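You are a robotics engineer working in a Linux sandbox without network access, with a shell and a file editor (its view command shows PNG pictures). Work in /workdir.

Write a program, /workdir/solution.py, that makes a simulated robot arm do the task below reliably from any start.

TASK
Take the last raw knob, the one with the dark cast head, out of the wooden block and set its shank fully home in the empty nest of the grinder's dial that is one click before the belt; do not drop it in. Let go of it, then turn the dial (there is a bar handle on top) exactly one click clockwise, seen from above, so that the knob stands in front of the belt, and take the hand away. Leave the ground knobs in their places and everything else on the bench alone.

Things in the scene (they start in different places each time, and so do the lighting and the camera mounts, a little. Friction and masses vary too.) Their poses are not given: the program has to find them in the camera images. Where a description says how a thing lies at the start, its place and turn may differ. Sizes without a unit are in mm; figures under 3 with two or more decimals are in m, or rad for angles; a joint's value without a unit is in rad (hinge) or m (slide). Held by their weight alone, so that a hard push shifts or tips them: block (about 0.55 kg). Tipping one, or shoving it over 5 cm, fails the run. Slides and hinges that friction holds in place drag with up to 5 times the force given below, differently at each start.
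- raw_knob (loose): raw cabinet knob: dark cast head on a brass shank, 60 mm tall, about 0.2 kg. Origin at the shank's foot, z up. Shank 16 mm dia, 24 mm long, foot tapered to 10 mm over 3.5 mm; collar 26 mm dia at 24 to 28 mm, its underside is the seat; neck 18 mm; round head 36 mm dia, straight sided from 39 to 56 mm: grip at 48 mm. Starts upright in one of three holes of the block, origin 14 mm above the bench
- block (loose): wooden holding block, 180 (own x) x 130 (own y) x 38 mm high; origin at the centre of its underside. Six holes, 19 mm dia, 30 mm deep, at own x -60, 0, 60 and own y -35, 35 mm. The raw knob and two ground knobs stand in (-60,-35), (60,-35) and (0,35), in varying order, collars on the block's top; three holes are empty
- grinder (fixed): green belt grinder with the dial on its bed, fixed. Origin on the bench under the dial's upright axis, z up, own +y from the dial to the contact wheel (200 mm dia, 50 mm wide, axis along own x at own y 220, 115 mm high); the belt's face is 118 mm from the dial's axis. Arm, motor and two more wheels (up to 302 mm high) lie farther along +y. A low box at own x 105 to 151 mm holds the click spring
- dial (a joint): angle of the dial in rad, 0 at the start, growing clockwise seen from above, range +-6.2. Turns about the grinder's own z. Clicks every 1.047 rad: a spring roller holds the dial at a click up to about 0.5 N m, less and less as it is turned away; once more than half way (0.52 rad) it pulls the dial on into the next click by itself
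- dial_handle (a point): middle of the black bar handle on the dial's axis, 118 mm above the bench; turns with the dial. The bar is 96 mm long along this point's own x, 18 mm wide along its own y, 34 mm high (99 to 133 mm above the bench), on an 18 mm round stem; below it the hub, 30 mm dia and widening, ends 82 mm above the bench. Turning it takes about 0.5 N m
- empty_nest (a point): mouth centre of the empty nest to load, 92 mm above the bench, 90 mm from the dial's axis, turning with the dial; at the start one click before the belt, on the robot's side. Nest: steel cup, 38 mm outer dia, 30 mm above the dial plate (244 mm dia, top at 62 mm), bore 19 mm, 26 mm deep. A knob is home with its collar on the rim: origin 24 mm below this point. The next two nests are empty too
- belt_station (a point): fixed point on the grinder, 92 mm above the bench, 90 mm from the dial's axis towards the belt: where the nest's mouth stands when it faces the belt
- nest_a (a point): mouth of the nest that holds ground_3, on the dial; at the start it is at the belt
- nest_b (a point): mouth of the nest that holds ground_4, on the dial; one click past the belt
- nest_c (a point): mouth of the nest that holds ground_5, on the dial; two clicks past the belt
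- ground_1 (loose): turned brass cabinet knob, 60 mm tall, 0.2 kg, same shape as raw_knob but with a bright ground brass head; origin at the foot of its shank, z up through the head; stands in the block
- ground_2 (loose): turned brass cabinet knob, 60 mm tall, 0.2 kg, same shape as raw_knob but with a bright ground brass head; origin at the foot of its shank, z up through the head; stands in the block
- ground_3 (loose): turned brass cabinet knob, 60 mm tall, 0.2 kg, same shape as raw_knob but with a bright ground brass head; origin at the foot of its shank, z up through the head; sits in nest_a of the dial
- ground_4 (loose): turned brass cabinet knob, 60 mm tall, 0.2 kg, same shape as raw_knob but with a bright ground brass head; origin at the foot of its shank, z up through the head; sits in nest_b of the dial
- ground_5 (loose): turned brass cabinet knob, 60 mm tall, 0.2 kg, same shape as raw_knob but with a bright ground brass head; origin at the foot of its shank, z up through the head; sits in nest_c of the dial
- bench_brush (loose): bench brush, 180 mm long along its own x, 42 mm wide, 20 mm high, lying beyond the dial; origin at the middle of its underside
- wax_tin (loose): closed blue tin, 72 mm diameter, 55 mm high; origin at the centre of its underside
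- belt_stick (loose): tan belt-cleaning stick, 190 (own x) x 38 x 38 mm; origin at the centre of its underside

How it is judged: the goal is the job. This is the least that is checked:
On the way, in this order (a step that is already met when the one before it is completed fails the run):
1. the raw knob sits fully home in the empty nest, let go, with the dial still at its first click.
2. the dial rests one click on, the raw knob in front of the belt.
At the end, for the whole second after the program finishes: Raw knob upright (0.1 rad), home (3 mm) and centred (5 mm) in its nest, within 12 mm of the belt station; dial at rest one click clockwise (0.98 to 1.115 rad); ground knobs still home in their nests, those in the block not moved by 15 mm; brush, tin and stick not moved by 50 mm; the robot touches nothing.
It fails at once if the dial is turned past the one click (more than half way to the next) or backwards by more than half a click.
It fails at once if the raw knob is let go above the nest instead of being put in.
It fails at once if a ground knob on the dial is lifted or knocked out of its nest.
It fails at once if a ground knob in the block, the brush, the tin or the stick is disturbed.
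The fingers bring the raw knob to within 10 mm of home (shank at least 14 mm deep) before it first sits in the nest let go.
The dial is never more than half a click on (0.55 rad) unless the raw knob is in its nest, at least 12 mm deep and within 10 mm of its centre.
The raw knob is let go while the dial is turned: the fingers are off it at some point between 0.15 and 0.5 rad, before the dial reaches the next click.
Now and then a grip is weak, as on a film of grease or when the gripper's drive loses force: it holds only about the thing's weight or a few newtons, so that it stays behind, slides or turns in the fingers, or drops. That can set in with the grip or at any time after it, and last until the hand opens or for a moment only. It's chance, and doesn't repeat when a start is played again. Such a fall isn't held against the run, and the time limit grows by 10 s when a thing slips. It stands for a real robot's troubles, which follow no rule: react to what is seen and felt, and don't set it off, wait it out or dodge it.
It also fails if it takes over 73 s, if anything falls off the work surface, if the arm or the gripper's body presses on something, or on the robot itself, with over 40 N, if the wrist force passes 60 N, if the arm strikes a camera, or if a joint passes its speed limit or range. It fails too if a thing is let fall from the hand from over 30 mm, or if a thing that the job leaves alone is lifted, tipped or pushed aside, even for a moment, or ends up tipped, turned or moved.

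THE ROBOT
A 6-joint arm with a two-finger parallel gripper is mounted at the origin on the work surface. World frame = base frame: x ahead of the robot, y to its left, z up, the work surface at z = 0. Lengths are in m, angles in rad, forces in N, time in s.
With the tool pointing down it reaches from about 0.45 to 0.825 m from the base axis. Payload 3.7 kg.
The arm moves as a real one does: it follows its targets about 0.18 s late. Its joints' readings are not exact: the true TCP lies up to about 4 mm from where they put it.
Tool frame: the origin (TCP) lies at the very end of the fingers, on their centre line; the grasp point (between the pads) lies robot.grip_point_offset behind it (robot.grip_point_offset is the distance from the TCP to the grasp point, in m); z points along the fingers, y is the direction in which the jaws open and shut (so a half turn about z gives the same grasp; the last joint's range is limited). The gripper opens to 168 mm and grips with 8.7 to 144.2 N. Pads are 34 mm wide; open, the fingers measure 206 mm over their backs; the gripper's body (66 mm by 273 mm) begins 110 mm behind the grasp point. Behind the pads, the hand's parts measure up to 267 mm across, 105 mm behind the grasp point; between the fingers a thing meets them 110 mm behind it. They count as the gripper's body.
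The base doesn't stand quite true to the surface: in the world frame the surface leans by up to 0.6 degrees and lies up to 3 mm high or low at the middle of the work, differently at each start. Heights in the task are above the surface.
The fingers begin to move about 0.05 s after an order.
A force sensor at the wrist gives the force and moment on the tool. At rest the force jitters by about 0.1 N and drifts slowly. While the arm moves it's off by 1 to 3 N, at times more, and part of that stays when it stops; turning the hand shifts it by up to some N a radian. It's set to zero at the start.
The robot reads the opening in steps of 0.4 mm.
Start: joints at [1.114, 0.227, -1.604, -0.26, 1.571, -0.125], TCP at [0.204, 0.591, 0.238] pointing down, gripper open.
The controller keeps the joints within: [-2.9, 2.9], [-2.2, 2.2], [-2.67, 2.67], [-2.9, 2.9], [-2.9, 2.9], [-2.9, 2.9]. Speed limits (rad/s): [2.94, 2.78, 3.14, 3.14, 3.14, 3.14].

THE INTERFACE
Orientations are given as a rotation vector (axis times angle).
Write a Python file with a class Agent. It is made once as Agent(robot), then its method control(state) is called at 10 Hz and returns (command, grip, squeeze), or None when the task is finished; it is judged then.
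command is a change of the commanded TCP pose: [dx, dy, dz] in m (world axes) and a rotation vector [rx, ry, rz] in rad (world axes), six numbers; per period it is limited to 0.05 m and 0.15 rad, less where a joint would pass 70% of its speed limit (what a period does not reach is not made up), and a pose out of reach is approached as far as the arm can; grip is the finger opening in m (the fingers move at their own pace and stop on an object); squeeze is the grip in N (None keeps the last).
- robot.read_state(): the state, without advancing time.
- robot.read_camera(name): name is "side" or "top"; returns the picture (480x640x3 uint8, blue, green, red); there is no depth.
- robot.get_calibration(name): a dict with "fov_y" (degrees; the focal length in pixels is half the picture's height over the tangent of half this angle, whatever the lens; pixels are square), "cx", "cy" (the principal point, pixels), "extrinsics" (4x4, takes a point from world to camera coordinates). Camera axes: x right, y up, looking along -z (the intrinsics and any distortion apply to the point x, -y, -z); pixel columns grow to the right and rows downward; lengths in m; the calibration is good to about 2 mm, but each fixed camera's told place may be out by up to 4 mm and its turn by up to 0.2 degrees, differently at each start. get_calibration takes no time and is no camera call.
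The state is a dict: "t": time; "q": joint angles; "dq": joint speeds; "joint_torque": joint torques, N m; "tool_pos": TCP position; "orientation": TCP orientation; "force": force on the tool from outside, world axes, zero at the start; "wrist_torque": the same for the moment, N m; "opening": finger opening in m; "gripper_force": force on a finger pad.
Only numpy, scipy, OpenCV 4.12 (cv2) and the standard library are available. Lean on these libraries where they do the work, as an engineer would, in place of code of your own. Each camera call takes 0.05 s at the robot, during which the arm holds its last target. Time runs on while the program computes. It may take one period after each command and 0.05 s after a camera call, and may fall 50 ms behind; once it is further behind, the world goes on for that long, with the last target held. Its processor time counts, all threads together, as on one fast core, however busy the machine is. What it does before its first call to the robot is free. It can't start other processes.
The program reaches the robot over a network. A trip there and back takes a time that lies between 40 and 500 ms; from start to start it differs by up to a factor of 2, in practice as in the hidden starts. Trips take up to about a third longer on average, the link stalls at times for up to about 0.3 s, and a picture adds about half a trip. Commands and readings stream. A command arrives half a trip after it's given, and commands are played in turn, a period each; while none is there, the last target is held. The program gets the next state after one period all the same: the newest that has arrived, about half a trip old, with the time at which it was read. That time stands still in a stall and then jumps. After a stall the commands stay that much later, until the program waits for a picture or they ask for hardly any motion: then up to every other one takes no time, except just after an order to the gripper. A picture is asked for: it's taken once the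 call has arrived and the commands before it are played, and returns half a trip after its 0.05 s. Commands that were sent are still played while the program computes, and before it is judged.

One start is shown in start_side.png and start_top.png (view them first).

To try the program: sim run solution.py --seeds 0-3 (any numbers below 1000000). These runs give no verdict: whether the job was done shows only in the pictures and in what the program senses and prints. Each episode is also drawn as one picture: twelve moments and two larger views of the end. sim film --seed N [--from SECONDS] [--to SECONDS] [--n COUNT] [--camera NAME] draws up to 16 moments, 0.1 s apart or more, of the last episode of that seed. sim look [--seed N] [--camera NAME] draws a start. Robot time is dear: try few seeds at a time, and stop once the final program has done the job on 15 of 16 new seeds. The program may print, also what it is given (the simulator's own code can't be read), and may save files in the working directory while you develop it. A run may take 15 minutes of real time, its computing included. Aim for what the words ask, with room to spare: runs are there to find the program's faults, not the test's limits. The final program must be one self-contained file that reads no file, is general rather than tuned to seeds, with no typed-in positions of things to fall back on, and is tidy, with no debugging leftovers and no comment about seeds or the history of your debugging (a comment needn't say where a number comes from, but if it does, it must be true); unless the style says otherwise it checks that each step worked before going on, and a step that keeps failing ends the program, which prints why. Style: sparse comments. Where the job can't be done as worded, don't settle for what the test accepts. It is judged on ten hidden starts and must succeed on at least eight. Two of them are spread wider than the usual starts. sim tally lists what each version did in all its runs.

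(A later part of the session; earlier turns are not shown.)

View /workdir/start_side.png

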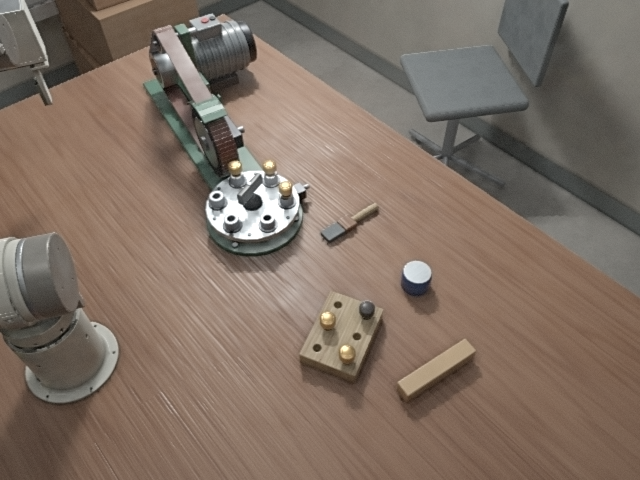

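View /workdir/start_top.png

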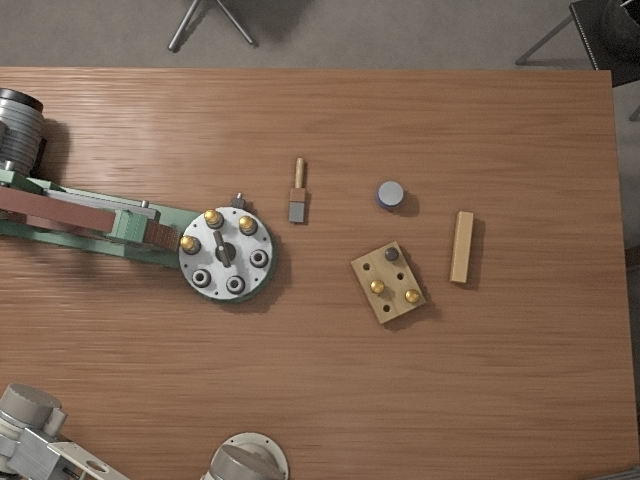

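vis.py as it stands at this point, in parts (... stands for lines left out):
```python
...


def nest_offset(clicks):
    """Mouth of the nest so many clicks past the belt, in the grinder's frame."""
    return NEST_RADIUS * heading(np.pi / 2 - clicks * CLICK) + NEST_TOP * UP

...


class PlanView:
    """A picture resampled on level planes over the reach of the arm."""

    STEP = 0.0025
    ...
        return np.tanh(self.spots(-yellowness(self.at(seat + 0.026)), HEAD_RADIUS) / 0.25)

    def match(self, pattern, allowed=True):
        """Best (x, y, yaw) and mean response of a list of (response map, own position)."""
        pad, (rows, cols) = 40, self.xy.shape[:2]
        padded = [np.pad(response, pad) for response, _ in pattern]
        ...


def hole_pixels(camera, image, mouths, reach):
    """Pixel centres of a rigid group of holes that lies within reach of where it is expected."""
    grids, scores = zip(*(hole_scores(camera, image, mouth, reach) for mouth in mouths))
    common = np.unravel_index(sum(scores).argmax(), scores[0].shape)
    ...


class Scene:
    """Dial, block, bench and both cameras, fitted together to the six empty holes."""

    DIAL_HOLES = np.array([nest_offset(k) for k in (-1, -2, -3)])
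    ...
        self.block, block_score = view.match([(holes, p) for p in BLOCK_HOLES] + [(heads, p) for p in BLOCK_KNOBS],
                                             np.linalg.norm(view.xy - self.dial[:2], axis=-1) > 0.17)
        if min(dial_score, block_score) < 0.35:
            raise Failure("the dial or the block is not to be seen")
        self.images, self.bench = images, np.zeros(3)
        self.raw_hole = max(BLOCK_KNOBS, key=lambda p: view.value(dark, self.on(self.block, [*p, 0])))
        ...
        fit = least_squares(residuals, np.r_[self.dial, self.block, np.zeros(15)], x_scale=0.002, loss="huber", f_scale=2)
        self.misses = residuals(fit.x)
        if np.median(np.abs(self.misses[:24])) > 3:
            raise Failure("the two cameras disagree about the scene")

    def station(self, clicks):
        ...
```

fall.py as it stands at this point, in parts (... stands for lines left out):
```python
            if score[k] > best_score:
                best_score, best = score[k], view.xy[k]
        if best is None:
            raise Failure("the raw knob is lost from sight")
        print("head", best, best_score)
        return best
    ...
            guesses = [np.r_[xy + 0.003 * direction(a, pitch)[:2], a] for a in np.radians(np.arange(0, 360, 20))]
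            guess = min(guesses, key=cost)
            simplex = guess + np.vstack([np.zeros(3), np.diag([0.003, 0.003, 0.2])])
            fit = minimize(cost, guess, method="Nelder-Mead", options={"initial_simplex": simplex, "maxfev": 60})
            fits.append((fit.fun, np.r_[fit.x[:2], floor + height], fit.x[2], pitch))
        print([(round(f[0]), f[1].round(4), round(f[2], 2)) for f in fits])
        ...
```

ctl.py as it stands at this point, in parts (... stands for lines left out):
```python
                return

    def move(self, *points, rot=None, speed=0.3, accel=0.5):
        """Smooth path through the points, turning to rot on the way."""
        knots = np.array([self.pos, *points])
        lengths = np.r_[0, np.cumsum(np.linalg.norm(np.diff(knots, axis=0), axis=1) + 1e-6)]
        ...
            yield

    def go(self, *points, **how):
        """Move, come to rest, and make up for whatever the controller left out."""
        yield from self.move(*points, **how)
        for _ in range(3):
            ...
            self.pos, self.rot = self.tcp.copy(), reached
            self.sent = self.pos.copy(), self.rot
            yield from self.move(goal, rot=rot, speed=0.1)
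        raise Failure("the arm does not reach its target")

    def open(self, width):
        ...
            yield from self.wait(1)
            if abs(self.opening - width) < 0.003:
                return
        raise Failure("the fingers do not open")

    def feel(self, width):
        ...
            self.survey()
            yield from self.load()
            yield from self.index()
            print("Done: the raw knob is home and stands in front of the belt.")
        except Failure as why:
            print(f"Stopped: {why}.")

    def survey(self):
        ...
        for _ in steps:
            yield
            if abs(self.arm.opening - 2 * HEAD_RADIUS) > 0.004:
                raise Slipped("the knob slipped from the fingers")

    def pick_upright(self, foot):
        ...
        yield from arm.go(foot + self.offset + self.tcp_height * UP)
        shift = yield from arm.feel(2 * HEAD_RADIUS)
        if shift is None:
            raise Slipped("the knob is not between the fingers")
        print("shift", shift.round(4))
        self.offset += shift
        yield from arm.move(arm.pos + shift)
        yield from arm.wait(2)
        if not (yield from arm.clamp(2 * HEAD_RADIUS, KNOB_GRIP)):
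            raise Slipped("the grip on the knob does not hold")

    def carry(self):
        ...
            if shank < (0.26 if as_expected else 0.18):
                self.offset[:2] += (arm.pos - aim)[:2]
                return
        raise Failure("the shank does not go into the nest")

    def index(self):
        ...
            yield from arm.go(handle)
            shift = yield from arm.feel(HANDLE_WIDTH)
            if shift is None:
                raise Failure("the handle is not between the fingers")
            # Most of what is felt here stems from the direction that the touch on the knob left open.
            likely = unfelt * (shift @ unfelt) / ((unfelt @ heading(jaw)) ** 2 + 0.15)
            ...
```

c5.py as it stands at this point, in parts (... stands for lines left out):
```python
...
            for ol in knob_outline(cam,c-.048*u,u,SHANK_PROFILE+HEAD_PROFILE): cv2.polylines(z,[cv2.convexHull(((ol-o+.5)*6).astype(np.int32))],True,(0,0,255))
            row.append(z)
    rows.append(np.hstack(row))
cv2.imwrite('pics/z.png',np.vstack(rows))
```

```bash
cd /workdir; cat > solution.py <<'E'
"""Loads the raw knob into the grinder's dial and turns the dial on by one click."""

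import copy
import itertools

import cv2
import numpy as np
from scipy.interpolate import PchipInterpolator
from scipy.optimize import least_squares, minimize
from scipy.spatial.transform import Rotation

cv2.setNumThreads(1)

PERIOD = 0.1
CAMERAS = ("top", "side")
UP = np.array([0.0, 0.0, 1.0])
FLAT = np.array([1.0, 1.0, 0.0])
RING = np.array([(np.cos(a), np.sin(a)) for a in np.linspace(0, 2 * np.pi, 16, endpoint=False)])

CLICK = np.pi / 3
NEST_RADIUS, NEST_TOP, BORE = 0.090, 0.092, 0.0095
PLATE_RADIUS, PLATE_TOP = 0.122, 0.062
HANDLE_HEIGHT, HANDLE_WIDTH = 0.118, 0.018
BLOCK_HALF, BLOCK_TOP = (0.090, 0.065), 0.038
BLOCK_KNOBS = np.array([[-0.06, -0.035], [0.06, -0.035], [0.0, 0.035]])
BLOCK_HOLES = -BLOCK_KNOBS
SHANK, GRIP_HEIGHT, HEAD_RADIUS, HEAD_WIDTH = 0.024, 0.048, 0.018, 0.036
# Outline of the knob as (height, radius).
SHANK_PROFILE = [(0.0, 0.005), (0.0035, 0.008), (0.024, 0.008)]
HEAD_PROFILE = [(0.024, 0.013), (0.028, 0.013), (0.0285, 0.009), (0.033, 0.009), (0.039, 0.018), (0.056, 0.018),
                (0.060, 0.012)]
# How a fallen knob rests, as (pitch, height of the head's middle): on head and foot, level, or upside down.
LYING = (0.274, 0.0198)
RESTS = [LYING, (0.0, 0.018), (-np.pi / 2, 0.012)]

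LIGHT_GRIP, KNOB_GRIP, HANDLE_GRIP, SEAT_FORCE = 9.0, 25.0, 50.0, 8.0
FEEL_ROOM = 0.028
# Places to try for the bore, along and across the pads.
SEARCH = 0.001 * np.array([(0, 0), (6, 0), (-6, 0), (12, 0), (-12, 0), (0, 5), (0, -5)])
# A lying knob is gripped with this lean; half a turn of the hand then stands it upright.
LEAN = (np.pi / 2 - LYING[0]) / 2


class Failure(Exception):
    pass


class Slipped(Exception):
    pass


def heading(angle):
    return np.array([np.cos(angle), np.sin(angle), 0.0])


def direction(angle, pitch):
    return np.cos(pitch) * heading(angle) + np.sin(pitch) * UP


def azimuth(vector):
    return np.arctan2(vector[1], vector[0])


def wrapped(angle):
    return (angle + np.pi) % (2 * np.pi) - np.pi


def spin(angle):
    return Rotation.from_rotvec(UP * angle).as_matrix()


def level_ring(radius, height):
    return np.c_[radius * RING, np.full(len(RING), height)]


def nest_offset(clicks):
    """Mouth of the nest so many clicks past the belt, in the grinder's frame."""
    return NEST_RADIUS * heading(np.pi / 2 - clicks * CLICK) + NEST_TOP * UP


# Vision

class Camera:
    def __init__(self, calibration):
        self.focal = 240 / np.tan(np.radians(calibration["fov_y"]) / 2)
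        self.centre = np.array([calibration["cx"], calibration["cy"]])
        extrinsics = np.asarray(calibration["extrinsics"])
        self.turn = np.diag([1.0, -1.0, -1.0]) @ extrinsics[:3, :3]
        self.place = -extrinsics[:3, :3].T @ extrinsics[:3, 3]

    def corrected(self, error):
        other = copy.copy(self)
        other.place = self.place + error[:3]
        other.turn = Rotation.from_rotvec(error[3:]).as_matrix() @ self.turn
        return other

    def project(self, points):
        p = (points - self.place) @ self.turn.T
        return self.centre + self.focal * p[..., :2] / p[..., 2:]


def sample(image, pixels):
    shape = pixels.shape[:-1]
    grid = pixels.reshape(-1, shape[-1], 2).astype(np.float32)
    values = cv2.remap(image, grid, None, cv2.INTER_CUBIC, borderMode=cv2.BORDER_REPLICATE)
    return values.reshape(shape + image.shape[2:])


def brightness(image):
    return np.log(np.maximum(image.mean(axis=-1), 0) + 12)


def yellowness(image):
    return (image[..., 1] - image[..., 0]) / (image.mean(axis=-1) + 20)


def warmth(image):
    return (image[..., 2] - image[..., 0]) / (image.mean(axis=-1) + 20)


def ramp(values, low, high):
    return np.clip((values - low) / (high - low), 0, 1)


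class PlanView:
    """A picture resampled on level planes over the reach of the arm."""

    STEP = 0.0025
    XY = np.stack(np.meshgrid(np.arange(0.15, 1.0, STEP), np.arange(-0.75, 0.65, STEP), indexing="ij"), axis=-1)

    def __init__(self, camera, image):
        self.camera, self.image = camera, image

    @classmethod
    def lookup(cls, grid, points):
        index = np.rint((points[..., :2] - cls.XY[0, 0]) / cls.STEP).astype(int)
        index = np.clip(index, 0, np.array(grid.shape) - 1)
        return grid[index[..., 0], index[..., 1]]

    def at(self, height):
        return sample(self.image, self.camera.project(np.dstack([self.XY, np.full(self.XY.shape[:2], height)])))

    def spots(self, values, radius):
        r = np.hypot(*np.mgrid[-14:15, -14:15]) * self.STEP
        disc, ring = r < 0.8 * radius, (r > radius + 0.002) & (r < radius + 0.008)
        return cv2.filter2D(values, -1, disc / disc.sum() - ring / ring.sum())

    def holes(self, height):
        return np.tanh(self.spots(-brightness(self.at(height)), BORE) / 0.6)

    def heads(self, seat):
        """Positive on brass heads, negative on dark ones."""
        return np.tanh(self.spots(yellowness(self.at(seat + 0.026)), HEAD_RADIUS) / 0.25)

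    def match(self, pattern, allowed=True):
        """Best (x, y, yaw) and mean response of a list of (response map, own position)."""
        pad, (rows, cols) = 40, self.XY.shape[:2]
        padded = [np.pad(response, pad) for response, _ in pattern]
        best_score, best = -np.inf, None
        for yaw in np.radians(np.arange(-180, 180, 2)):
            total = np.zeros((rows, cols), np.float32)
            for response, (_, own) in zip(padded, pattern):
                i, j = pad + np.rint(spin(yaw)[:2, :2] @ own[:2] / self.STEP).astype(int)
                total += response[i:i + rows, j:j + cols]
            total *= allowed
            k = np.unravel_index(total.argmax(), total.shape)
            if total[k] > best_score:
                best_score, best = total[k], np.array([*self.XY[k], yaw])
        return best, best_score / len(pattern)


def hole_pixels(camera, image, mouths, reach):
    """Pixel centres of a rigid group of holes that lies within reach of where it is expected."""
    step, margin = 0.0004, 40
    r = np.hypot(*np.mgrid[-margin:margin + 1, -margin:margin + 1]) * step
    inner, outer = (r > BORE - 0.004) & (r < BORE), (r > BORE) & (r < BORE + 0.004)
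    kernel = (outer / outer.sum() - inner / inner.sum()).astype(np.float32)
    half = round(reach / step) + margin
    ticks = np.arange(-half, half + 1) * step
    patch = np.stack(np.meshgrid(ticks, ticks, [0.0], indexing="ij"), axis=-1)[:, :, 0]
    scores = [cv2.matchTemplate(brightness(sample(image, camera.project(mouth + patch))), kernel, cv2.TM_CCORR)
              for mouth in mouths]
    shifts = patch[margin:-margin, margin:-margin]
    common = np.unravel_index(sum(scores).argmax(), scores[0].shape)
    near = np.linalg.norm(shifts - shifts[common], axis=-1) < 0.005
    weights = [np.maximum(score[near] - 0.85 * score[near].max(), 1e-12) for score in scores]
    return camera.project(mouths + [np.average(shifts[near], axis=0, weights=w) for w in weights])


def knob_outline(camera, foot, axis, profile):
    ring = RING @ np.linalg.svd(axis[None])[2][1:]
    rings = camera.project(np.array([foot + z * axis + r * ring for z, r in profile]))
    return [np.vstack(pair) for pair in zip(rings, rings[1:])]


class Scene:
    """Dial, block, bench and both cameras, fitted together to the six empty holes."""

    DIAL_HOLES = np.array([nest_offset(k) for k in (-1, -2, -3)])
    WOOD_HOLES = np.c_[BLOCK_HOLES, np.full(3, BLOCK_TOP)]
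    # Spread of the bench's height and slopes, then of each camera's place and turn.
    PRIOR = np.array([0.002, 0.005, 0.005] + 2 * ([0.0022] * 3 + [0.0016] * 3))

    def __init__(self, cameras, images):
        self.images, self.bench = images, np.zeros(3)
        view = PlanView(cameras["top"], images["top"])
        holes, heads = view.holes(NEST_TOP), view.heads(NEST_TOP)
        self.dial, dial_score = view.match([(holes, p) for p in self.DIAL_HOLES]
                                           + [(heads, nest_offset(k)) for k in (0, 1, 2)])
        holes, heads = view.holes(BLOCK_TOP), view.heads(BLOCK_TOP)
        self.block, block_score = view.match([(holes, p) for p in BLOCK_HOLES] + [(abs(heads), p) for p in BLOCK_KNOBS],
                                             np.linalg.norm(view.XY - self.dial[:2], axis=-1) > 0.17)
        if min(dial_score, block_score) < 0.35:
            raise Failure("the dial or the block is not to be seen")
        self.raw_hole, *self.ground_holes = sorted(BLOCK_KNOBS,
                                                   key=lambda p: view.lookup(heads, self.on(self.block, [*p, 0])))
        self.fit(cameras)
        self.neutral = np.median(warmth(self.side(images["side"], self.on(self.dial, level_ring(0.055, PLATE_TOP)))))

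    def fit(self, told):
        seen = {name: np.vstack([hole_pixels(camera, self.images[name], group, 0.008 if name == "top" else 0.03)
                                 for group in self.mouths()]) for name, camera in told.items()}

        def residuals(x):
            self.dial, self.block, self.bench = x[:3], x[3:6], x[6:9]
            self.cameras = {"top": told["top"].corrected(x[9:15]), "side": told["side"].corrected(x[15:])}
            mouths = np.vstack(self.mouths())
            misses = [(camera.project(mouths) - seen[name]).ravel() / 0.2 for name, camera in self.cameras.items()]
            return np.concatenate(misses + [x[6:] / self.PRIOR])

        start = np.r_[self.dial, self.block, np.zeros(15)]
        fit = least_squares(residuals, start, x_scale=0.002, loss="huber", f_scale=2)
        if np.median(np.abs(residuals(fit.x)[:24])) > 3:
            raise Failure("the two cameras disagree about the scene")

    def height(self, xy):
        return self.bench[0] + (xy[..., :2] - (self.dial[:2] + self.block[:2]) / 2) @ self.bench[1:]

    def on(self, pose, own):
        points = np.asarray(own) @ spin(pose[2]).T + [pose[0], pose[1], 0]
        return points + self.height(points)[..., None] * UP

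    @staticmethod
    def own(pose, xy):
        return (xy[..., :2] - pose[:2]) @ spin(pose[2])[:2, :2]

    def mouths(self):
        return self.on(self.dial, self.DIAL_HOLES), self.on(self.block, self.WOOD_HOLES)

    def station(self, clicks):
        return self.on(self.dial, nest_offset(clicks))

    def seats(self):
        """Feet of the raw knob standing in its own hole, in the block's other holes and in the nest."""
        holes = [self.on(self.block, [*hole, BLOCK_TOP]) for hole in (self.raw_hole, *BLOCK_HOLES)]
        return np.array([*holes, self.station(-1)]) - SHANK * UP

    def side(self, image, points):
        return sample(image, self.cameras["side"].project(points))

    def brassiness(self, image, clicks, low, high):
        """Strongest brass colour that the side picture shows between two heights over a nest's rim."""
        axis = self.station(clicks) + np.linspace(low, high, 12)[:, None] * UP
        pixels = self.cameras["side"].project(axis)[:, None] + [[-1, 0], [0, 0], [1, 0]]
        return warmth(sample(image, pixels).mean(axis=1)).max() - self.neutral

    def shank_showing(self, image):
        return self.brassiness(image, -1, 0, 0.03)

    def knob_in_nest(self, image):
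        behind = self.station(-1) + np.linspace(0.010, 0.024, 8)[:, None] * UP
        darker = np.median(brightness(self.side(self.images["side"], behind)) - brightness(self.side(image, behind)))
        return darker > 0.3 and self.shank_showing(image) < 0.25

    def dial_angle(self, image):
        """From the side picture: the two nests that stay empty, and the brass head next to them."""
        def score(turn):
            mouths = np.array([self.station(k + turn) for k in (-2, -3)])[:, None]
            rim, bore = (brightness(self.side(image, mouths + level_ring(r, 0))).mean() for r in (0.0125, 0.007))
            brass = [ramp(self.brassiness(image, k + turn, 0.02, 0.035), 0.1, 0.3) for k in (2, -3)]
            return rim - bore + 0.5 * (brass[0] - brass[1])

        return CLICK * max(np.arange(-0.3, 1.3, 0.01), key=score)

    def support(self, xy):
        on_block = (np.abs(self.own(self.block, xy)) < BLOCK_HALF).all(axis=-1)
        on_plate = np.linalg.norm(self.own(self.dial, xy), axis=-1) < PLATE_RADIUS
        return BLOCK_TOP * on_block + PLATE_TOP * on_plate

    def backdrop(self, name):
        """The first picture with the raw knob painted out."""
        image, camera = self.images[name].copy(), self.cameras[name]
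        wood = np.median(sample(image, camera.project(self.on(self.block, level_ring(0.03, BLOCK_TOP)))), axis=0)
        outline, = knob_outline(camera, self.seats()[0], UP, [(0.024, 0.02), (0.062, 0.02)])
        return cv2.fillConvexPoly(image, cv2.convexHull(np.rint(outline).astype(np.int32)), wood.tolist())

    def relief(self):
        """Heights of all but the raw knob over the bench, on the plan view's grid, with a margin all round."""
        xy = PlanView.XY
        heights = self.support(xy)
        plan = cv2.blur(PlanView(self.cameras["top"], self.images["top"]).at(0.025), (3, 3))
        warm = warmth(plan)
        hue = yellowness(plan) / np.maximum(warm, 0.05)
        clutter = ((abs(hue - np.median(hue)) > 0.13) | (warm < 0.4 * np.median(warm))).astype(np.uint8)
        known = cv2.dilate((heights > 0).astype(np.uint8), np.ones((17, 17)))
        heights = np.maximum(heights, 0.06 * cv2.morphologyEx(clutter * (1 - known), cv2.MORPH_OPEN, np.ones((5, 5))))
        posts = [(self.dial, 0.135, 0.02), (self.dial, 0.048, 0.137)]
        posts += [(self.station(k), 0.021, 0.097 if k < 0 else 0.133) for k in range(-3, 3)]
        posts += [(self.on(self.block, [*hole, 0]), HEAD_RADIUS, 0.08) for hole in self.ground_holes]
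        for centre, radius, top in posts:
            heights = np.maximum(heights, top * (np.linalg.norm(xy - centre[:2], axis=-1) < radius))
        x, y = np.moveaxis(self.own(self.dial, xy), -1, 0)
        heights[(abs(x) < 0.065) & (y > 0.115) | (abs(x) < 0.25) & (y > 0.45)] = 0.31
        return cv2.dilate(heights, cv2.getStructuringElement(cv2.MORPH_ELLIPSE, (7, 7)))


class KnobFinder:
    """Finds the raw knob after a slip, from what has changed since the first pictures."""

    def __init__(self, scene, images):
        self.scene, self.dark, self.brass = scene, {}, {}
        for name, now in images.items():
            before = scene.backdrop(name)
            darker = brightness(before) - brightness(now)
            changed = np.maximum(ramp(warmth(before) - warmth(now), 0.02, 0.18), ramp(darker, 0.4, 0.8))
            self.dark[name] = changed * ramp(warmth(now), 0.55, 0.3)
            self.brass[name] = ramp(yellowness(now) - yellowness(before), 0.03, 0.12) * ramp(darker, 0.8, 0.4)

    def head(self):
        best_score, best = 0.25, None
        views = [PlanView(camera, np.maximum(self.dark[name], 0.7 * self.brass[name]))
                 for name, camera in self.scene.cameras.items()]
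        support = self.scene.support(PlanView.XY)
        for level in (0.0, BLOCK_TOP, PLATE_TOP, NEST_TOP):
            score = np.mean([view.spots(view.at(level + 0.02), HEAD_RADIUS) for view in views], axis=0)
            score *= support == min(level, PLATE_TOP)
            k = np.unravel_index(score.argmax(), score.shape)
            if score[k] > best_score:
                best_score, best = score[k], PlanView.XY[k]
        if best is None:
            raise Failure("the raw knob is lost from sight")
        return best

    def agreement(self, head, axis):
        total, fine, size, foot = 0.0, 4, 48, head - GRIP_HEIGHT * axis
        for name, camera in self.scene.cameras.items():
            corner = np.clip(camera.project(foot + 0.03 * axis).astype(int) - size // 2, 0, [640 - size, 480 - size])
            window = np.s_[corner[1]:corner[1] + size, corner[0]:corner[0] + size]
            parts = [(SHANK_PROFILE, (0, 255, 0)), (HEAD_PROFILE, (255, 0, 0))]
            canvas = np.zeros((size * fine, size * fine, 3), np.uint8)
            for profile, colour in parts[::1 if (camera.place - foot) @ axis > 0 else -1]:
                for outline in knob_outline(camera, foot, axis, profile):
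                    corners = np.rint(((outline - corner + 0.5) * fine - 0.5) * 8).astype(np.int32)
                    cv2.fillConvexPoly(canvas, cv2.convexHull(corners), colour, shift=3)
            cover = cv2.resize(canvas, (size, size), interpolation=cv2.INTER_AREA) / 255
            total += np.sum(cover[..., 0] * (self.dark[name][window] - 0.4))
            total += np.sum(cover[..., 1] * (self.brass[name][window] - 0.2))
        return total

    def resting(self, xy, pitch, height):
        def pose(x):
            return np.r_[x[:2], height], direction(x[2], pitch)

        def cost(x):
            return -self.agreement(*pose(x))

        guess = min((np.r_[xy + 0.003 * heading(a)[:2], a] for a in np.radians(np.arange(0, 360, 20))), key=cost)
        simplex = guess + np.vstack([np.zeros(3), np.diag([0.003, 0.003, 0.2])])
        return pose(minimize(cost, guess, method="Nelder-Mead", options={"initial_simplex": simplex, "maxfev": 60}).x)

    def pose(self):
        """Middle of the head, and the axis from the foot to the head."""
        xy = self.head()
        for foot in self.scene.seats():
            if np.linalg.norm(foot[:2] - xy) < 0.008:
                return foot + GRIP_HEIGHT * UP, UP
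        floor = self.scene.support(xy) + self.scene.height(xy)
        return max((self.resting(xy, pitch, floor + height) for pitch, height in RESTS),
                   key=lambda pose: self.agreement(*pose))


# Motion

def attitude(jaw, lean=0.0):
    """Tool pointing down, its jaws opening along a heading, the fingers swung about that line to its left."""
    return Rotation.from_euler("ZXZ", [jaw, lean, np.pi / 2]) * Rotation.from_rotvec([np.pi, 0, 0])


def flipped(rot):
    return rot * Rotation.from_rotvec(np.pi * UP)


def swing_and_twist(rot, pos):
    """An attitude as a swing away from straight down and a jaw heading on the branch that the last joint reaches."""
    swing = Rotation.align_vectors([rot.apply(UP)], [-UP])[0]
    middle = azimuth(pos) - np.pi / 2
    return np.r_[swing.as_rotvec(), middle + wrapped(azimuth((swing.inv() * rot).apply([0, 1, 0])) - middle)]


def eased(count):
    return 0.5 - 0.5 * np.cos(np.pi * np.arange(1, count + 1) / count)


def shrink(vector, dead):
    size = np.linalg.norm(vector)
    return vector * max(size - dead, 0) / max(size, 1e-9)


class Arm:
    """Motion primitives: generators that set the target and yield once per control period."""

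    def __init__(self, state):
        self.state, self.fresh = state, True
        self.pos, self.rot = self.tcp, Rotation.from_rotvec(state["orientation"])
        self.sent = self.pos, self.rot
        self.grip, self.squeeze = state["opening"], LIGHT_GRIP
        self.zero = np.zeros(6)

    @property
    def tcp(self):
        return np.array(self.state["tool_pos"])

    @property
    def opening(self):
        return self.state["opening"]

    @property
    def wrench(self):
        return np.r_[self.state["force"], self.state["wrist_torque"]] - self.zero

    @property
    def firm(self):
        return self.state["gripper_force"] > 0.7 * self.squeeze

    def sense(self, state):
        self.fresh = state["t"] > self.state["t"]
        self.state = state

    def command(self):
        step = np.r_[self.pos - self.sent[0], (self.rot * self.sent[1].inv()).as_rotvec()]
        self.sent = self.pos, self.rot
        return step, self.grip, self.squeeze

    def wait(self, readings):
        while readings:
            yield
            readings -= int(self.fresh)

    def tare(self):
        samples = []
        for _ in range(2):
            yield from self.wait(1)
            samples.append(self.wrench + self.zero)
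        self.zero = np.mean(samples, axis=0)

    def settle(self):
        for count in range(25):
            before = self.tcp
            yield from self.wait(1)
            still = np.linalg.norm(self.tcp - before) < 0.0005 and np.abs(self.state["dq"]).max() < 0.02
            if still and count >= 2 and (np.linalg.norm(self.tcp - self.pos) < 0.003 or count >= 9):
                return

    def move(self, *points, rot=None, speed=0.35, accel=0.5):
        """Smooth path through the points, turning to rot on the way."""
        knots = np.array([self.pos, *points])
        lengths = np.r_[0, np.cumsum(np.linalg.norm(np.diff(knots, axis=0), axis=1) + 1e-6)]
        path = PchipInterpolator(lengths / lengths[-1], knots)
        start = swing_and_twist(self.rot, self.pos)
        turn = np.zeros(4) if rot is None else swing_and_twist(rot, knots[-1]) - start
        duration = max(np.pi / 2 * lengths[-1] / speed, np.pi * np.sqrt(lengths[-1] / 2 / accel),
                       1.25 * np.linalg.norm(turn), 2 * np.linalg.norm(turn[:3]), 0.2)
        for u in eased(int(np.ceil(duration / PERIOD))):
            angles = start + u * turn
            self.pos, self.rot = path(u), Rotation.from_rotvec(angles[:3]) * attitude(angles[3])
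            yield

    def go(self, *points, **how):
        """Move, come to rest, and make up for whatever the controller left out."""
        yield from self.move(*points, **how)
        for _ in range(3):
            yield from self.settle()
            reached = Rotation.from_rotvec(self.state["orientation"])
            if np.linalg.norm(self.tcp - self.pos) < 0.004 and (reached * self.rot.inv()).magnitude() < 0.02:
                return
            goal, rot = self.pos, self.rot
            self.pos, self.rot = self.sent = self.tcp, reached
            yield from self.move(goal, rot=rot, speed=0.1)
        raise Failure("the arm does not reach its target")

    def open(self, width):
        self.grip = width
        for _ in range(20):
            yield from self.wait(1)
            if abs(self.opening - width) < 0.003:
                return
        raise Failure("the fingers do not open")

    def feel(self, width):
        """Close slowly until a finger touches a thing this wide; gives its offset from the TCP, or None."""
        self.squeeze = LIGHT_GRIP
        yield from self.open(width + FEEL_ROOM)
        yield from self.tare()
        for _ in range(60):
            self.grip = max(self.grip - 0.0012, self.opening - 0.004)
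            yield from self.wait(1)
            push = self.wrench[3:] @ self.rot.apply([-1, 0, 0])
            if abs(push) > 0.06 or self.state["gripper_force"] > 2:
                self.grip = self.opening + 0.001
                return np.sign(push) * max(self.opening + 0.0003 - width, 0) / 2 * self.rot.apply([0, 1, 0])
            if self.opening < width - 0.003:
                break
        return None

    def clamp(self, width, force):
        """Grip a thing this wide, opening and gripping anew if the grip comes out weak."""
        for _ in range(3):
            self.grip, self.squeeze = 0.0, LIGHT_GRIP
            for _ in range(12):
                yield from self.wait(1)
                if self.opening < width + 0.001:
                    break
            self.squeeze = force
            for count in range(9):
                yield from self.wait(1)
                if count >= 2 and self.firm:
                    break
            if abs(self.opening - width) > 0.003:
                return False
            if self.firm:
                return True
            print("The grip is weak; gripping anew.")
            yield from self.open(width + 0.008)
        return False

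    def press(self, slow_zones, lowest):
        """Go down, giving way sideways, until something bears the hand (True) or down to the lowest height."""
        yield from self.tare()
        heights, pushes, borne = [], [], False
        while not borne and self.tcp[2] > lowest and len(heights) < 150:
            height, force = self.tcp[2], self.wrench[:3]
            heights.append(height)
            pushes.append(force[2])
            pace = 0.0005 if force[2] > 3 or any(low < height < high for low, high in slow_zones) else 0.0013
            step = np.clip(pace * (1 - force[2] / SEAT_FORCE), -0.0005, pace)
            lead = 0.001 if force[2] > SEAT_FORCE else 0.001 + 4.5 * pace
            aside = np.clip(2.5e-5 * shrink(force[:2], 1.0), -0.0002, 0.0002)
            self.pos = np.r_[self.pos[:2] + aside, max(self.pos[2] - step, height - lead)]
            # Short of the last zone the shank's taper is given time to find its way.
            patience = 3 if height < slow_zones[-1][1] else 10
            stuck = len(heights) > patience and min(heights[:-patience]) - height < 0.0005
            borne = force[2] > 2.5 * SEAT_FORCE or (stuck and max(pushes[-patience:]) > 0.6 * SEAT_FORCE)
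            if not borne:
                yield from self.wait(1)
        self.pos = self.pos * FLAT + (self.tcp[2] - 0.0005) * UP
        yield
        return borne

    def twist(self, angle, width):
        """Turn a held bar about the vertical, its axle leading the hand; stops if the bar forces the jaws."""
        start, sag = self.rot, self.tcp - self.pos
        for u in np.r_[eased(32), np.ones(3)]:
            self.rot = Rotation.from_rotvec(UP * angle * u) * start
            # The servos wind up against a rigid thing, so the target follows the measured place.
            self.pos = self.pos + 0.5 * (self.tcp - sag + 1.4e-5 * self.wrench[:3] - self.pos) * FLAT
            yield from self.wait(1)
            if self.opening > width + 0.005 or np.linalg.norm(self.wrench[:3]) > 40:
                return


class Rescue:
    """Plans how to grip a fallen knob, and where to lay it down so that it can be gripped with a lean."""

    ROOM = HEAD_WIDTH + 0.02
    # Points on the fingers and the body, in tool axes from the grasp point.
    HAND = np.array(list(itertools.product((-0.017, 0, 0.017), ROOM / 2 * np.array([-1.7, -1, 1, 1.7]),
                                           (0.0115, -0.01, -0.04, -0.08)))
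                    + list(itertools.product((-0.033, 0, 0.033), np.linspace(-0.137, 0.137, 15), (-0.105, -0.2))))

    def __init__(self, scene):
        self.scene, self.relief = scene, scene.relief()

    def lowest(self, xy, rot):
        """Least height of the grasp point over the bench at which the hand is clear."""
        points = rot.apply(self.HAND)
        return (PlanView.lookup(self.relief, xy[..., None, :2] + points[:, :2]) - points[:, 2]).max(axis=-1)

    @staticmethod
    def reachable(xy, rot):
        wrist = np.linalg.norm(xy[..., :2] - 0.33 * rot.apply(UP)[:2], axis=-1)
        return (wrist > 0.415) & (wrist < 0.8)

    def grasp(self, head, axis):
        """Grasp point and attitude, the fingers as near to upright as will do."""
        floor, options = self.scene.support(head), []
        for lean, angle in itertools.product(np.linspace(0, LEAN, 9), np.radians(np.arange(0, 360, 15))):
            fingers = direction(angle, lean - np.pi / 2)
            jaw = np.cross(fingers, axis)
            if np.linalg.norm(jaw) < np.sin(LEAN) - 0.01:
                continue
            jaw *= np.copysign(1 / np.linalg.norm(jaw), jaw @ heading(azimuth(head) - np.pi / 2))
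            rot = Rotation.from_matrix(np.c_[np.cross(jaw, fingers), jaw, fingers])
            height = self.lowest(head, rot) + 0.003
            if height < floor + 0.026 and self.reachable(head, rot):
                cost = lean + abs(jaw[2]) - 0.3 * (fingers @ heading(azimuth(head)) < 0) * (axis[2] < -0.5)
                options.append((cost, np.r_[head[:2], max(head[2], height + self.scene.height(head))], rot))
        if not options:
            raise Failure("the raw knob has fallen where the hand cannot get at it")
        return min(options, key=lambda option: option[0])[1:]

    def spot(self, near, lean):
        """The nearest bare place with room for the hand from this lean to LEAN, the jaws along the radius."""
        places = np.array([r * heading(a) for r in np.arange(0.45, 0.66, 0.025) for a in np.arange(-1.1, 0.2, 0.05)])
        for place in sorted(places, key=lambda p: np.linalg.norm((p - near)[:2])):
            bare = not PlanView.lookup(self.relief, place + np.vstack([level_ring(r, 0) for r in (0, 0.03, 0.06)])).any()
            if bare and all(self.lowest(place, attitude(azimuth(place), a)) < 0.022 for a in (lean, 0, LEAN)):
                return place + self.scene.height(place) * UP
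        raise Failure("there is no room to turn the fallen knob upright")


# The job

class Agent:
    def __init__(self, robot):
        self.robot, self.pad = robot, robot.grip_point_offset
        self.arm = self.scene = self.jaw = None
        # Where the arm finds things, less where the cameras see them.
        self.offset = np.zeros(3)
        self.job = self.run()

    def control(self, state):
        if self.arm is None:
            self.arm = Arm(state)
        self.arm.sense(state)
        try:
            next(self.job)
        except StopIteration:
            return None
        return self.arm.command()

    def picture(self, name):
        return self.robot.read_camera(name).astype(np.float32)

    def pictures(self):
        return {name: self.picture(name) for name in CAMERAS}

    def tcp_for(self, grasp_point, rot):
        return grasp_point + self.pad * rot.apply(UP)

    def run(self):
        try:
            self.scene = Scene({name: Camera(self.robot.get_calibration(name)) for name in CAMERAS}, self.pictures())
            # This heading clears the contact wheel and lets the side camera look between the fingers.
            self.jaw = min(self.scene.dial[2], 0) - 0.15
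            yield from self.load()
            yield from self.index()
            print("Done: the raw knob is home and stands in front of the belt.")
        except Failure as why:
            print(f"Stopped: {why}.")

    def load(self):
        arm, scene = self.arm, self.scene
        head, axis = scene.seats()[0] + GRIP_HEIGHT * UP, UP
        for attempt in range(4):
            try:
                if attempt:
                    yield from self.stand_clear()
                    head, axis = KnobFinder(scene, self.pictures()).pose()
                if axis[2] > 0.99:
                    rot, lever = yield from self.pick_upright(head)
                else:
                    rot, lever = yield from self.pick_fallen(head, axis)
                aim = scene.station(-1) + self.offset + lever
                if np.linalg.norm((aim - arm.pos)[:2]) > 0.01:
                    yield from self.holding(self.carry(aim, rot))
                yield from self.holding(self.insert(aim))
                yield from arm.open(HEAD_WIDTH + 0.02)
                yield from arm.move(arm.pos + 0.075 * UP)
                yield from arm.wait(2)
                if scene.knob_in_nest(self.picture("side")):
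                    return
                raise Slipped("the knob is not to be seen in the nest")
            except Slipped as why:
                print(f"At {arm.state['t']:.1f} s {why}; looking for it.")
        raise Failure("the raw knob slips every time")

    def holding(self, steps):
        for _ in steps:
            yield
            if abs(self.arm.opening - HEAD_WIDTH) > 0.004:
                raise Slipped("the knob slipped from the fingers")

    def stand_clear(self):
        arm = self.arm
        yield from arm.move(arm.pos + 0.03 * UP)
        arm.grip = HEAD_WIDTH + FEEL_ROOM
        yield from arm.go(arm.pos * FLAT + 0.3 * UP, 0.55 * heading(0.35) + 0.37 * UP, 0.55 * heading(0.7) + 0.38 * UP,
                          rot=attitude(self.jaw), speed=0.5)

    def reach_over(self, target, rot):
        """From the left of the bench, high over the grinder, to just above the target."""
        first, last = azimuth(self.arm.pos), azimuth(target)
        arc = [0.57 * heading(first + u * (last - first)) + z * UP for u, z in ((0.06, 0.35), (0.25, 0.37), (0.5, 0.37))]
        yield from self.arm.go(*arc, target * FLAT + 0.24 * UP, target, rot=rot, speed=0.5)

    def pick_upright(self, head):
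        """Gives the attitude that holds the knob upright, and the TCP's place from its foot."""
        arm, rot = self.arm, attitude(self.jaw)
        grasp = self.tcp_for(head + self.offset * FLAT, rot)
        arm.grip = HEAD_WIDTH + FEEL_ROOM
        yield from self.reach_over(grasp + 0.04 * UP, rot)
        yield from arm.go(grasp)
        shift = yield from arm.feel(HEAD_WIDTH)
        if shift is None:
            raise Slipped("the knob is not between the fingers")
        self.offset += shift
        grasp = grasp + shift
        yield from arm.move(grasp)
        yield from arm.wait(2)
        in_nest = np.linalg.norm((head - self.scene.station(-1))[:2]) < 0.01
        for _ in range(3):
            if not (yield from arm.clamp(HEAD_WIDTH, KNOB_GRIP)):
                raise Slipped("the grip on the knob does not hold")
            if in_nest or (yield from self.lift_out(grasp)):
                return rot, (GRIP_HEIGHT - self.pad - self.offset[2]) * UP
            yield from arm.open(HEAD_WIDTH + 0.012)
            yield from arm.go(grasp)
        raise Failure("the grip on the knob is weak every time")

    def lift_out(self, grasp):
        """Lifts the knob out of its hole; if the grip weakens on the way, puts it back and gives False."""
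        arm = self.arm
        top = grasp * FLAT + (self.scene.station(-1)[2] + GRIP_HEIGHT - self.pad + 0.03) * UP
        for _ in self.holding(arm.move(top, accel=0.3)):
            yield
            if not arm.firm:
                print("The grip has weakened; putting the knob back.")
                yield from self.holding(arm.go(grasp + min(arm.tcp[2] - grasp[2], 0.04) * UP))
                yield from self.holding(arm.press([(grasp[2] - 0.01, grasp[2] + 0.006)], grasp[2]))
                return False
        return True

    def pick_fallen(self, head, axis):
        """Lays the knob down in a known way and grips it with a lean; gives the same as pick_upright."""
        arm, plan = self.arm, Rescue(self.scene)
        point, rot = plan.grasp(head, axis)
        angle = np.arccos(rot.apply(UP) @ axis)
        lean = max(angle - np.pi / 2 - LYING[0] - 0.1, -LEAN)
        spot = plan.spot(head, lean) + self.offset * FLAT
        grasp = self.tcp_for(point + self.offset * FLAT, rot)
        arm.grip = plan.ROOM
        yield from self.reach_over(grasp + 0.04 * UP, rot)
        yield from arm.go(grasp + 0.006 * UP)
        if (yield from arm.press([(-1, 1)], grasp[2] + 0.001)):
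            yield from arm.move(arm.pos + 0.002 * UP)
        if not (yield from arm.clamp(HEAD_WIDTH, KNOB_GRIP)):
            raise Slipped("the grip on the knob does not hold")

        # The head is to point to the right, along the circle round the base.
        jaw = azimuth(spot)
        held = rot.inv().apply(axis)
        options = [attitude(jaw, lean), flipped(attitude(jaw, lean))]
        pitch = angle - np.pi / 2 - lean
        lay = max(options, key=lambda option: option.apply(held) @ direction(jaw - np.pi / 2, pitch))
        hand = (lambda r: r) if lay is options[0] else flipped
        above = self.tcp_for(spot + 0.033 * UP, lay)
        clear = max(grasp[2] + 0.06, 0.125)
        yield from self.holding(arm.move(arm.pos * FLAT + clear * UP))
        yield from self.holding(arm.move(above * FLAT + clear * UP, rot=lay))
        yield from self.holding(arm.go(above))
        yield from self.holding(arm.press([(-1, 1)], above[2] - 0.02))
        centre = (arm.pos - self.pad * lay.apply(UP)) * FLAT + heading(jaw + np.pi / 2) * 0.014 * max(LYING[0] - pitch, 0)
        yield from arm.open(HEAD_WIDTH + 0.01)

        yield from arm.go(centre + (spot[2] + 0.013) * UP, rot=hand(attitude(jaw)))
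        if not (yield from arm.press([(-1, spot[2] + 0.008)], spot[2] - 0.012)):
            raise Failure("the bench is not felt where it should be")
        bench = arm.tcp[2] - 0.0005
        self.offset[2] = bench - spot[2]
        rot = hand(attitude(jaw, LEAN))
        yield from arm.move(centre + (bench + 0.012) * UP)
        yield from arm.go(self.tcp_for(centre + (bench + 0.023) * UP, rot), rot=rot)
        if not (yield from arm.clamp(HEAD_WIDTH, KNOB_GRIP)):
            raise Slipped("the grip on the knob does not hold")
        foot = centre + (bench + LYING[1]) * UP - GRIP_HEIGHT * direction(jaw - np.pi / 2, LYING[0])
        upright = flipped(hand(attitude(self.jaw, LEAN)))
        lever = (upright * rot.inv()).apply(arm.pos - foot)
        yield from self.holding(arm.move(arm.pos * FLAT + (self.scene.station(-1)[2] + lever[2] + 0.03) * UP))
        return upright, lever

    def carry(self, aim, rot):
        above = aim + 0.03 * UP
        past_handle = above + spin(self.scene.dial[2]) @ [-0.025, -0.11, 0]
        yield from self.arm.go(past_handle, above, rot=rot, accel=0.4)

    def insert(self, aim):
        """Brings the shank home; aim is the TCP's place with the foot in the nest's mouth."""
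        arm, rim, home = self.arm, aim[2], aim[2] - SHANK
        for along, across in SEARCH:
            if along or across:
                print("The shank is not in the bore; trying beside it.")
                aside = along * heading(self.jaw + np.pi / 2) + across * heading(self.jaw)
                yield from arm.move(arm.pos * FLAT + (max(arm.tcp[2], rim - 0.004) + 0.005) * UP)
                yield from arm.go((aim + aside) * FLAT + arm.pos[2] * UP)
            yield from arm.press([(rim - 0.006, rim + 0.008), (home - 0.02, home + 0.008)], home - 0.01)
            # The knob may have slid in the fingers, so the picture has its say as well as the depth.
            as_expected = abs(arm.tcp[2] - home) < 0.0055
            if self.scene.shank_showing(self.picture("side")) < (0.26 if as_expected else 0.18):
                self.offset += (arm.pos - aim) * FLAT
                return
        raise Failure("the shank does not go into the nest")

    def index(self):
        arm, scene = self.arm, self.scene
        handle = scene.on(scene.dial, [0, 0, HANDLE_HEIGHT - self.pad]) + self.offset * FLAT
        unfelt, angle = heading(self.jaw + np.pi / 2), 0.0
        for attempt in range(3):
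            # At the first click the bar points at the nest one click past the belt.
            jaw = scene.dial[2] - CLICK - angle
            arm.grip = HANDLE_WIDTH + FEEL_ROOM
            yield from arm.move(handle * FLAT + arm.pos[2] * UP, rot=attitude(jaw))
            yield from arm.go(handle)
            shift = yield from arm.feel(HANDLE_WIDTH)
            if shift is None:
                raise Failure("the handle is not between the fingers")
            handle = handle + shift
            if not attempt:
                # Most of this shift stems from the direction that the touch on the knob left open.
                bar = heading(jaw + np.pi / 2)
                handle += bar * (bar @ unfelt) * (shift @ unfelt) / ((unfelt @ heading(jaw)) ** 2 + 0.15)
            yield from arm.go(handle)
            if (yield from arm.clamp(HANDLE_WIDTH, HANDLE_GRIP)):
                yield from arm.twist(angle - CLICK, HANDLE_WIDTH)
            yield from arm.open(HANDLE_WIDTH + FEEL_ROOM)
            yield from arm.go(arm.pos + 0.14 * UP)
            angle = scene.dial_angle(self.picture("side"))
            if abs(angle - CLICK) < 0.06:
                return
            print(f"The dial stands at {angle:.2f} rad; turning it again.")
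        raise Failure("the dial does not come to rest at the next click")
E
sed -i 's/ - 0.3 \* (fingers @ heading(azimuth(head)) < 0) \* (axis\[2\] < -0.5)//' solution.py
cat > c5.py <<'E'
import pickle,sys,time,glob
from solution import *
np.set_printoptions(precision=3,suppress=True)
rows=[]
def scene(f):
    log,pics,cal=pickle.load(open(f,'rb'))
    return Scene({n:Camera(cal[n]) for n in cal},{n:im.astype(np.float32) for _,n,_,im in pics[:2]}),pics
for f in sorted(glob.glob('old/r_*')):
    sc,pics=scene(f); L=[p[3].astype(np.float32) for p in pics[1:]]
    b=sc.station(-1)+np.linspace(0.010,0.024,8)[:,None]*UP
    print(f,[round(sc.dial_angle(L[k]),3) for k in(0,-2,-1)],[round(float(np.median(brightness(sc.side(L[0],b))-brightness(sc.side(i,b)))),2) for i in L[1:-1]])
R=[]
for f in sorted(glob.glob('d/r_*')):
    sc,pics=scene(f); ims={n:im.astype(np.float32) for _,n,_,im in pics[6:8]}
    t=time.process_time();S=KnobFinder(sc,ims);c,u=S.pose();P=Rescue(sc)
    print(f,c,u,azimuth(u),S.agreement(c,u))
    if u[2]<.99:
        pt,rot=P.grasp(c,u); ang=np.arccos(rot.apply(UP)@u); lean=max(ang-np.pi/2-LYING[0]-.1,-LEAN)
        print('  ',pt,rot.apply(UP),rot.apply([0,1,0]),lean,P.spot(c,lean),time.process_time()-t)
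    R.append(np.clip(P.relief*1800,0,255).astype(np.uint8)[::-1,::-1])
    row=[]
    for n in CAMERAS:
        cam=sc.cameras[n];o=(cam.project(c)-24).astype(int);W=np.s_[o[1]:o[1]+48,o[0]:o[0]+48]
        for im in(ims[n][W],255*np.dstack([S.dark[n][W],S.brass[n][W],0*S.dark[n][W]])):
            z=cv2.resize(im.astype(np.uint8),None,fx=5,fy=5,interpolation=cv2.INTER_CUBIC)
            for ol in knob_outline(cam,c-.048*u,u,SHANK_PROFILE+HEAD_PROFILE): cv2.polylines(z,[cv2.convexHull(((ol-o+.5)*5).astype(np.int32))],True,(0,0,255))
            row.append(z)
    row.append(cv2.cvtColor(cv2.resize(R[-1],(395,240)),cv2.COLOR_GRAY2BGR))
    rows.append(np.hstack(row))
cv2.imwrite('pics/z.png',np.vstack(rows))
print(attitude(0).apply([0,1,0]),attitude(0,.6).apply(UP))
E
python3 c5.py
```

View /workdir/pics/z.png

```text
old/r_488_7040.pkl [np.float64(0.0), np.float64(0.0), np.float64(1.047)] [0.68]
old/r_516_6169.pkl [np.float64(0.0), np.float64(0.01), np.float64(1.047)] [1.13]
old/r_537_6175.pkl [np.float64(0.0), np.float64(0.0), np.float64(1.047)] [1.17]
old/r_549_2563.pkl [np.float64(0.0), np.float64(0.0), np.float64(1.047)] [0.96, 1.24, 1.06, 1.06]
old/r_551_6171.pkl [np.float64(0.0), np.float64(0.0), np.float64(1.047)] [0.74]
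old/r_557_2558.pkl [np.float64(0.0), np.float64(0.0), np.float64(1.047)] [0.37, 1.27, 1.15, 1.19]
old/r_559_6168.pkl [np.float64(0.0), np.float64(0.01), np.float64(1.047)] [1.03]
old/r_577_6958.pkl [np.float64(0.0), np.float64(0.01), np.float64(1.047)] [0.91]
old/r_621_6751.pkl [np.float64(0.0), np.float64(0.021), np.float64(1.047)] [0.88]
old/r_625_6755.pkl [np.float64(0.0), np.float64(0.01), np.float64(1.047)] [0.68]
old/r_630_2564.pkl [np.float64(0.0), np.float64(0.0), np.float64(1.047)] [0.54, 1.09, 0.98, 1.03]
old/r_633_2559.pkl [np.float64(0.0), np.float64(0.0), np.float64(1.047)] [0.47, 1.36, 0.8, 0.89]
d/r_488_12242.pkl [ 0.606 -0.445  0.022] [-0.711  0.649  0.271] 2.401295546446941 190.95794015821872
   [ 0.606 -0.445  0.022] [-0.  0. -1.] [-0.675 -0.738 -0.   ] -0.1 [ 0.453 -0.466  0.002] 0.8123329039999998
d/r_500_12239.pkl [0.339 0.007 0.018] [-0.242  0.97   0.   ] 1.8152166415121398 195.47869082230562
   [0.339 0.007 0.026] [-0.197  0.341 -0.919] [-0.964 -0.24   0.117] -0.6483981633974483 [ 0.441 -0.089 -0.   ] 0.8430811499999997
d/r_565_13507.pkl [0.364 0.161 0.021] [-0.721  0.638  0.271] 2.4167634895714443 117.4285910023778
   [0.364 0.161 0.021] [-0.078  0.021 -0.997] [-0.655 -0.755  0.036] -0.17268073418439048 [ 0.445 -0.067  0.   ] 0.8816555099999999
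d/r_624_12238.pkl [ 0.46  -0.019  0.011] [ 0.  0. -1.] 1.2034731633803006 49.977144285978056
   [ 0.46  -0.019  0.022] [ 0.156  0.583 -0.797] [ 0.966 -0.259  0.   ] -0.6483981633974483 [ 0.436 -0.111 -0.001] 0.7278491719999991
d/r_630_12241.pkl [ 0.582 -0.258  0.062] [0. 0. 1.] 0.0 152.15635826172783
d/r_635_13318.pkl [ 0.476 -0.413  0.064] [0. 0. 1.] 0.0 191.58529843991877
[ 1. -0.  0.] [ 0.     0.565 -0.825]
```

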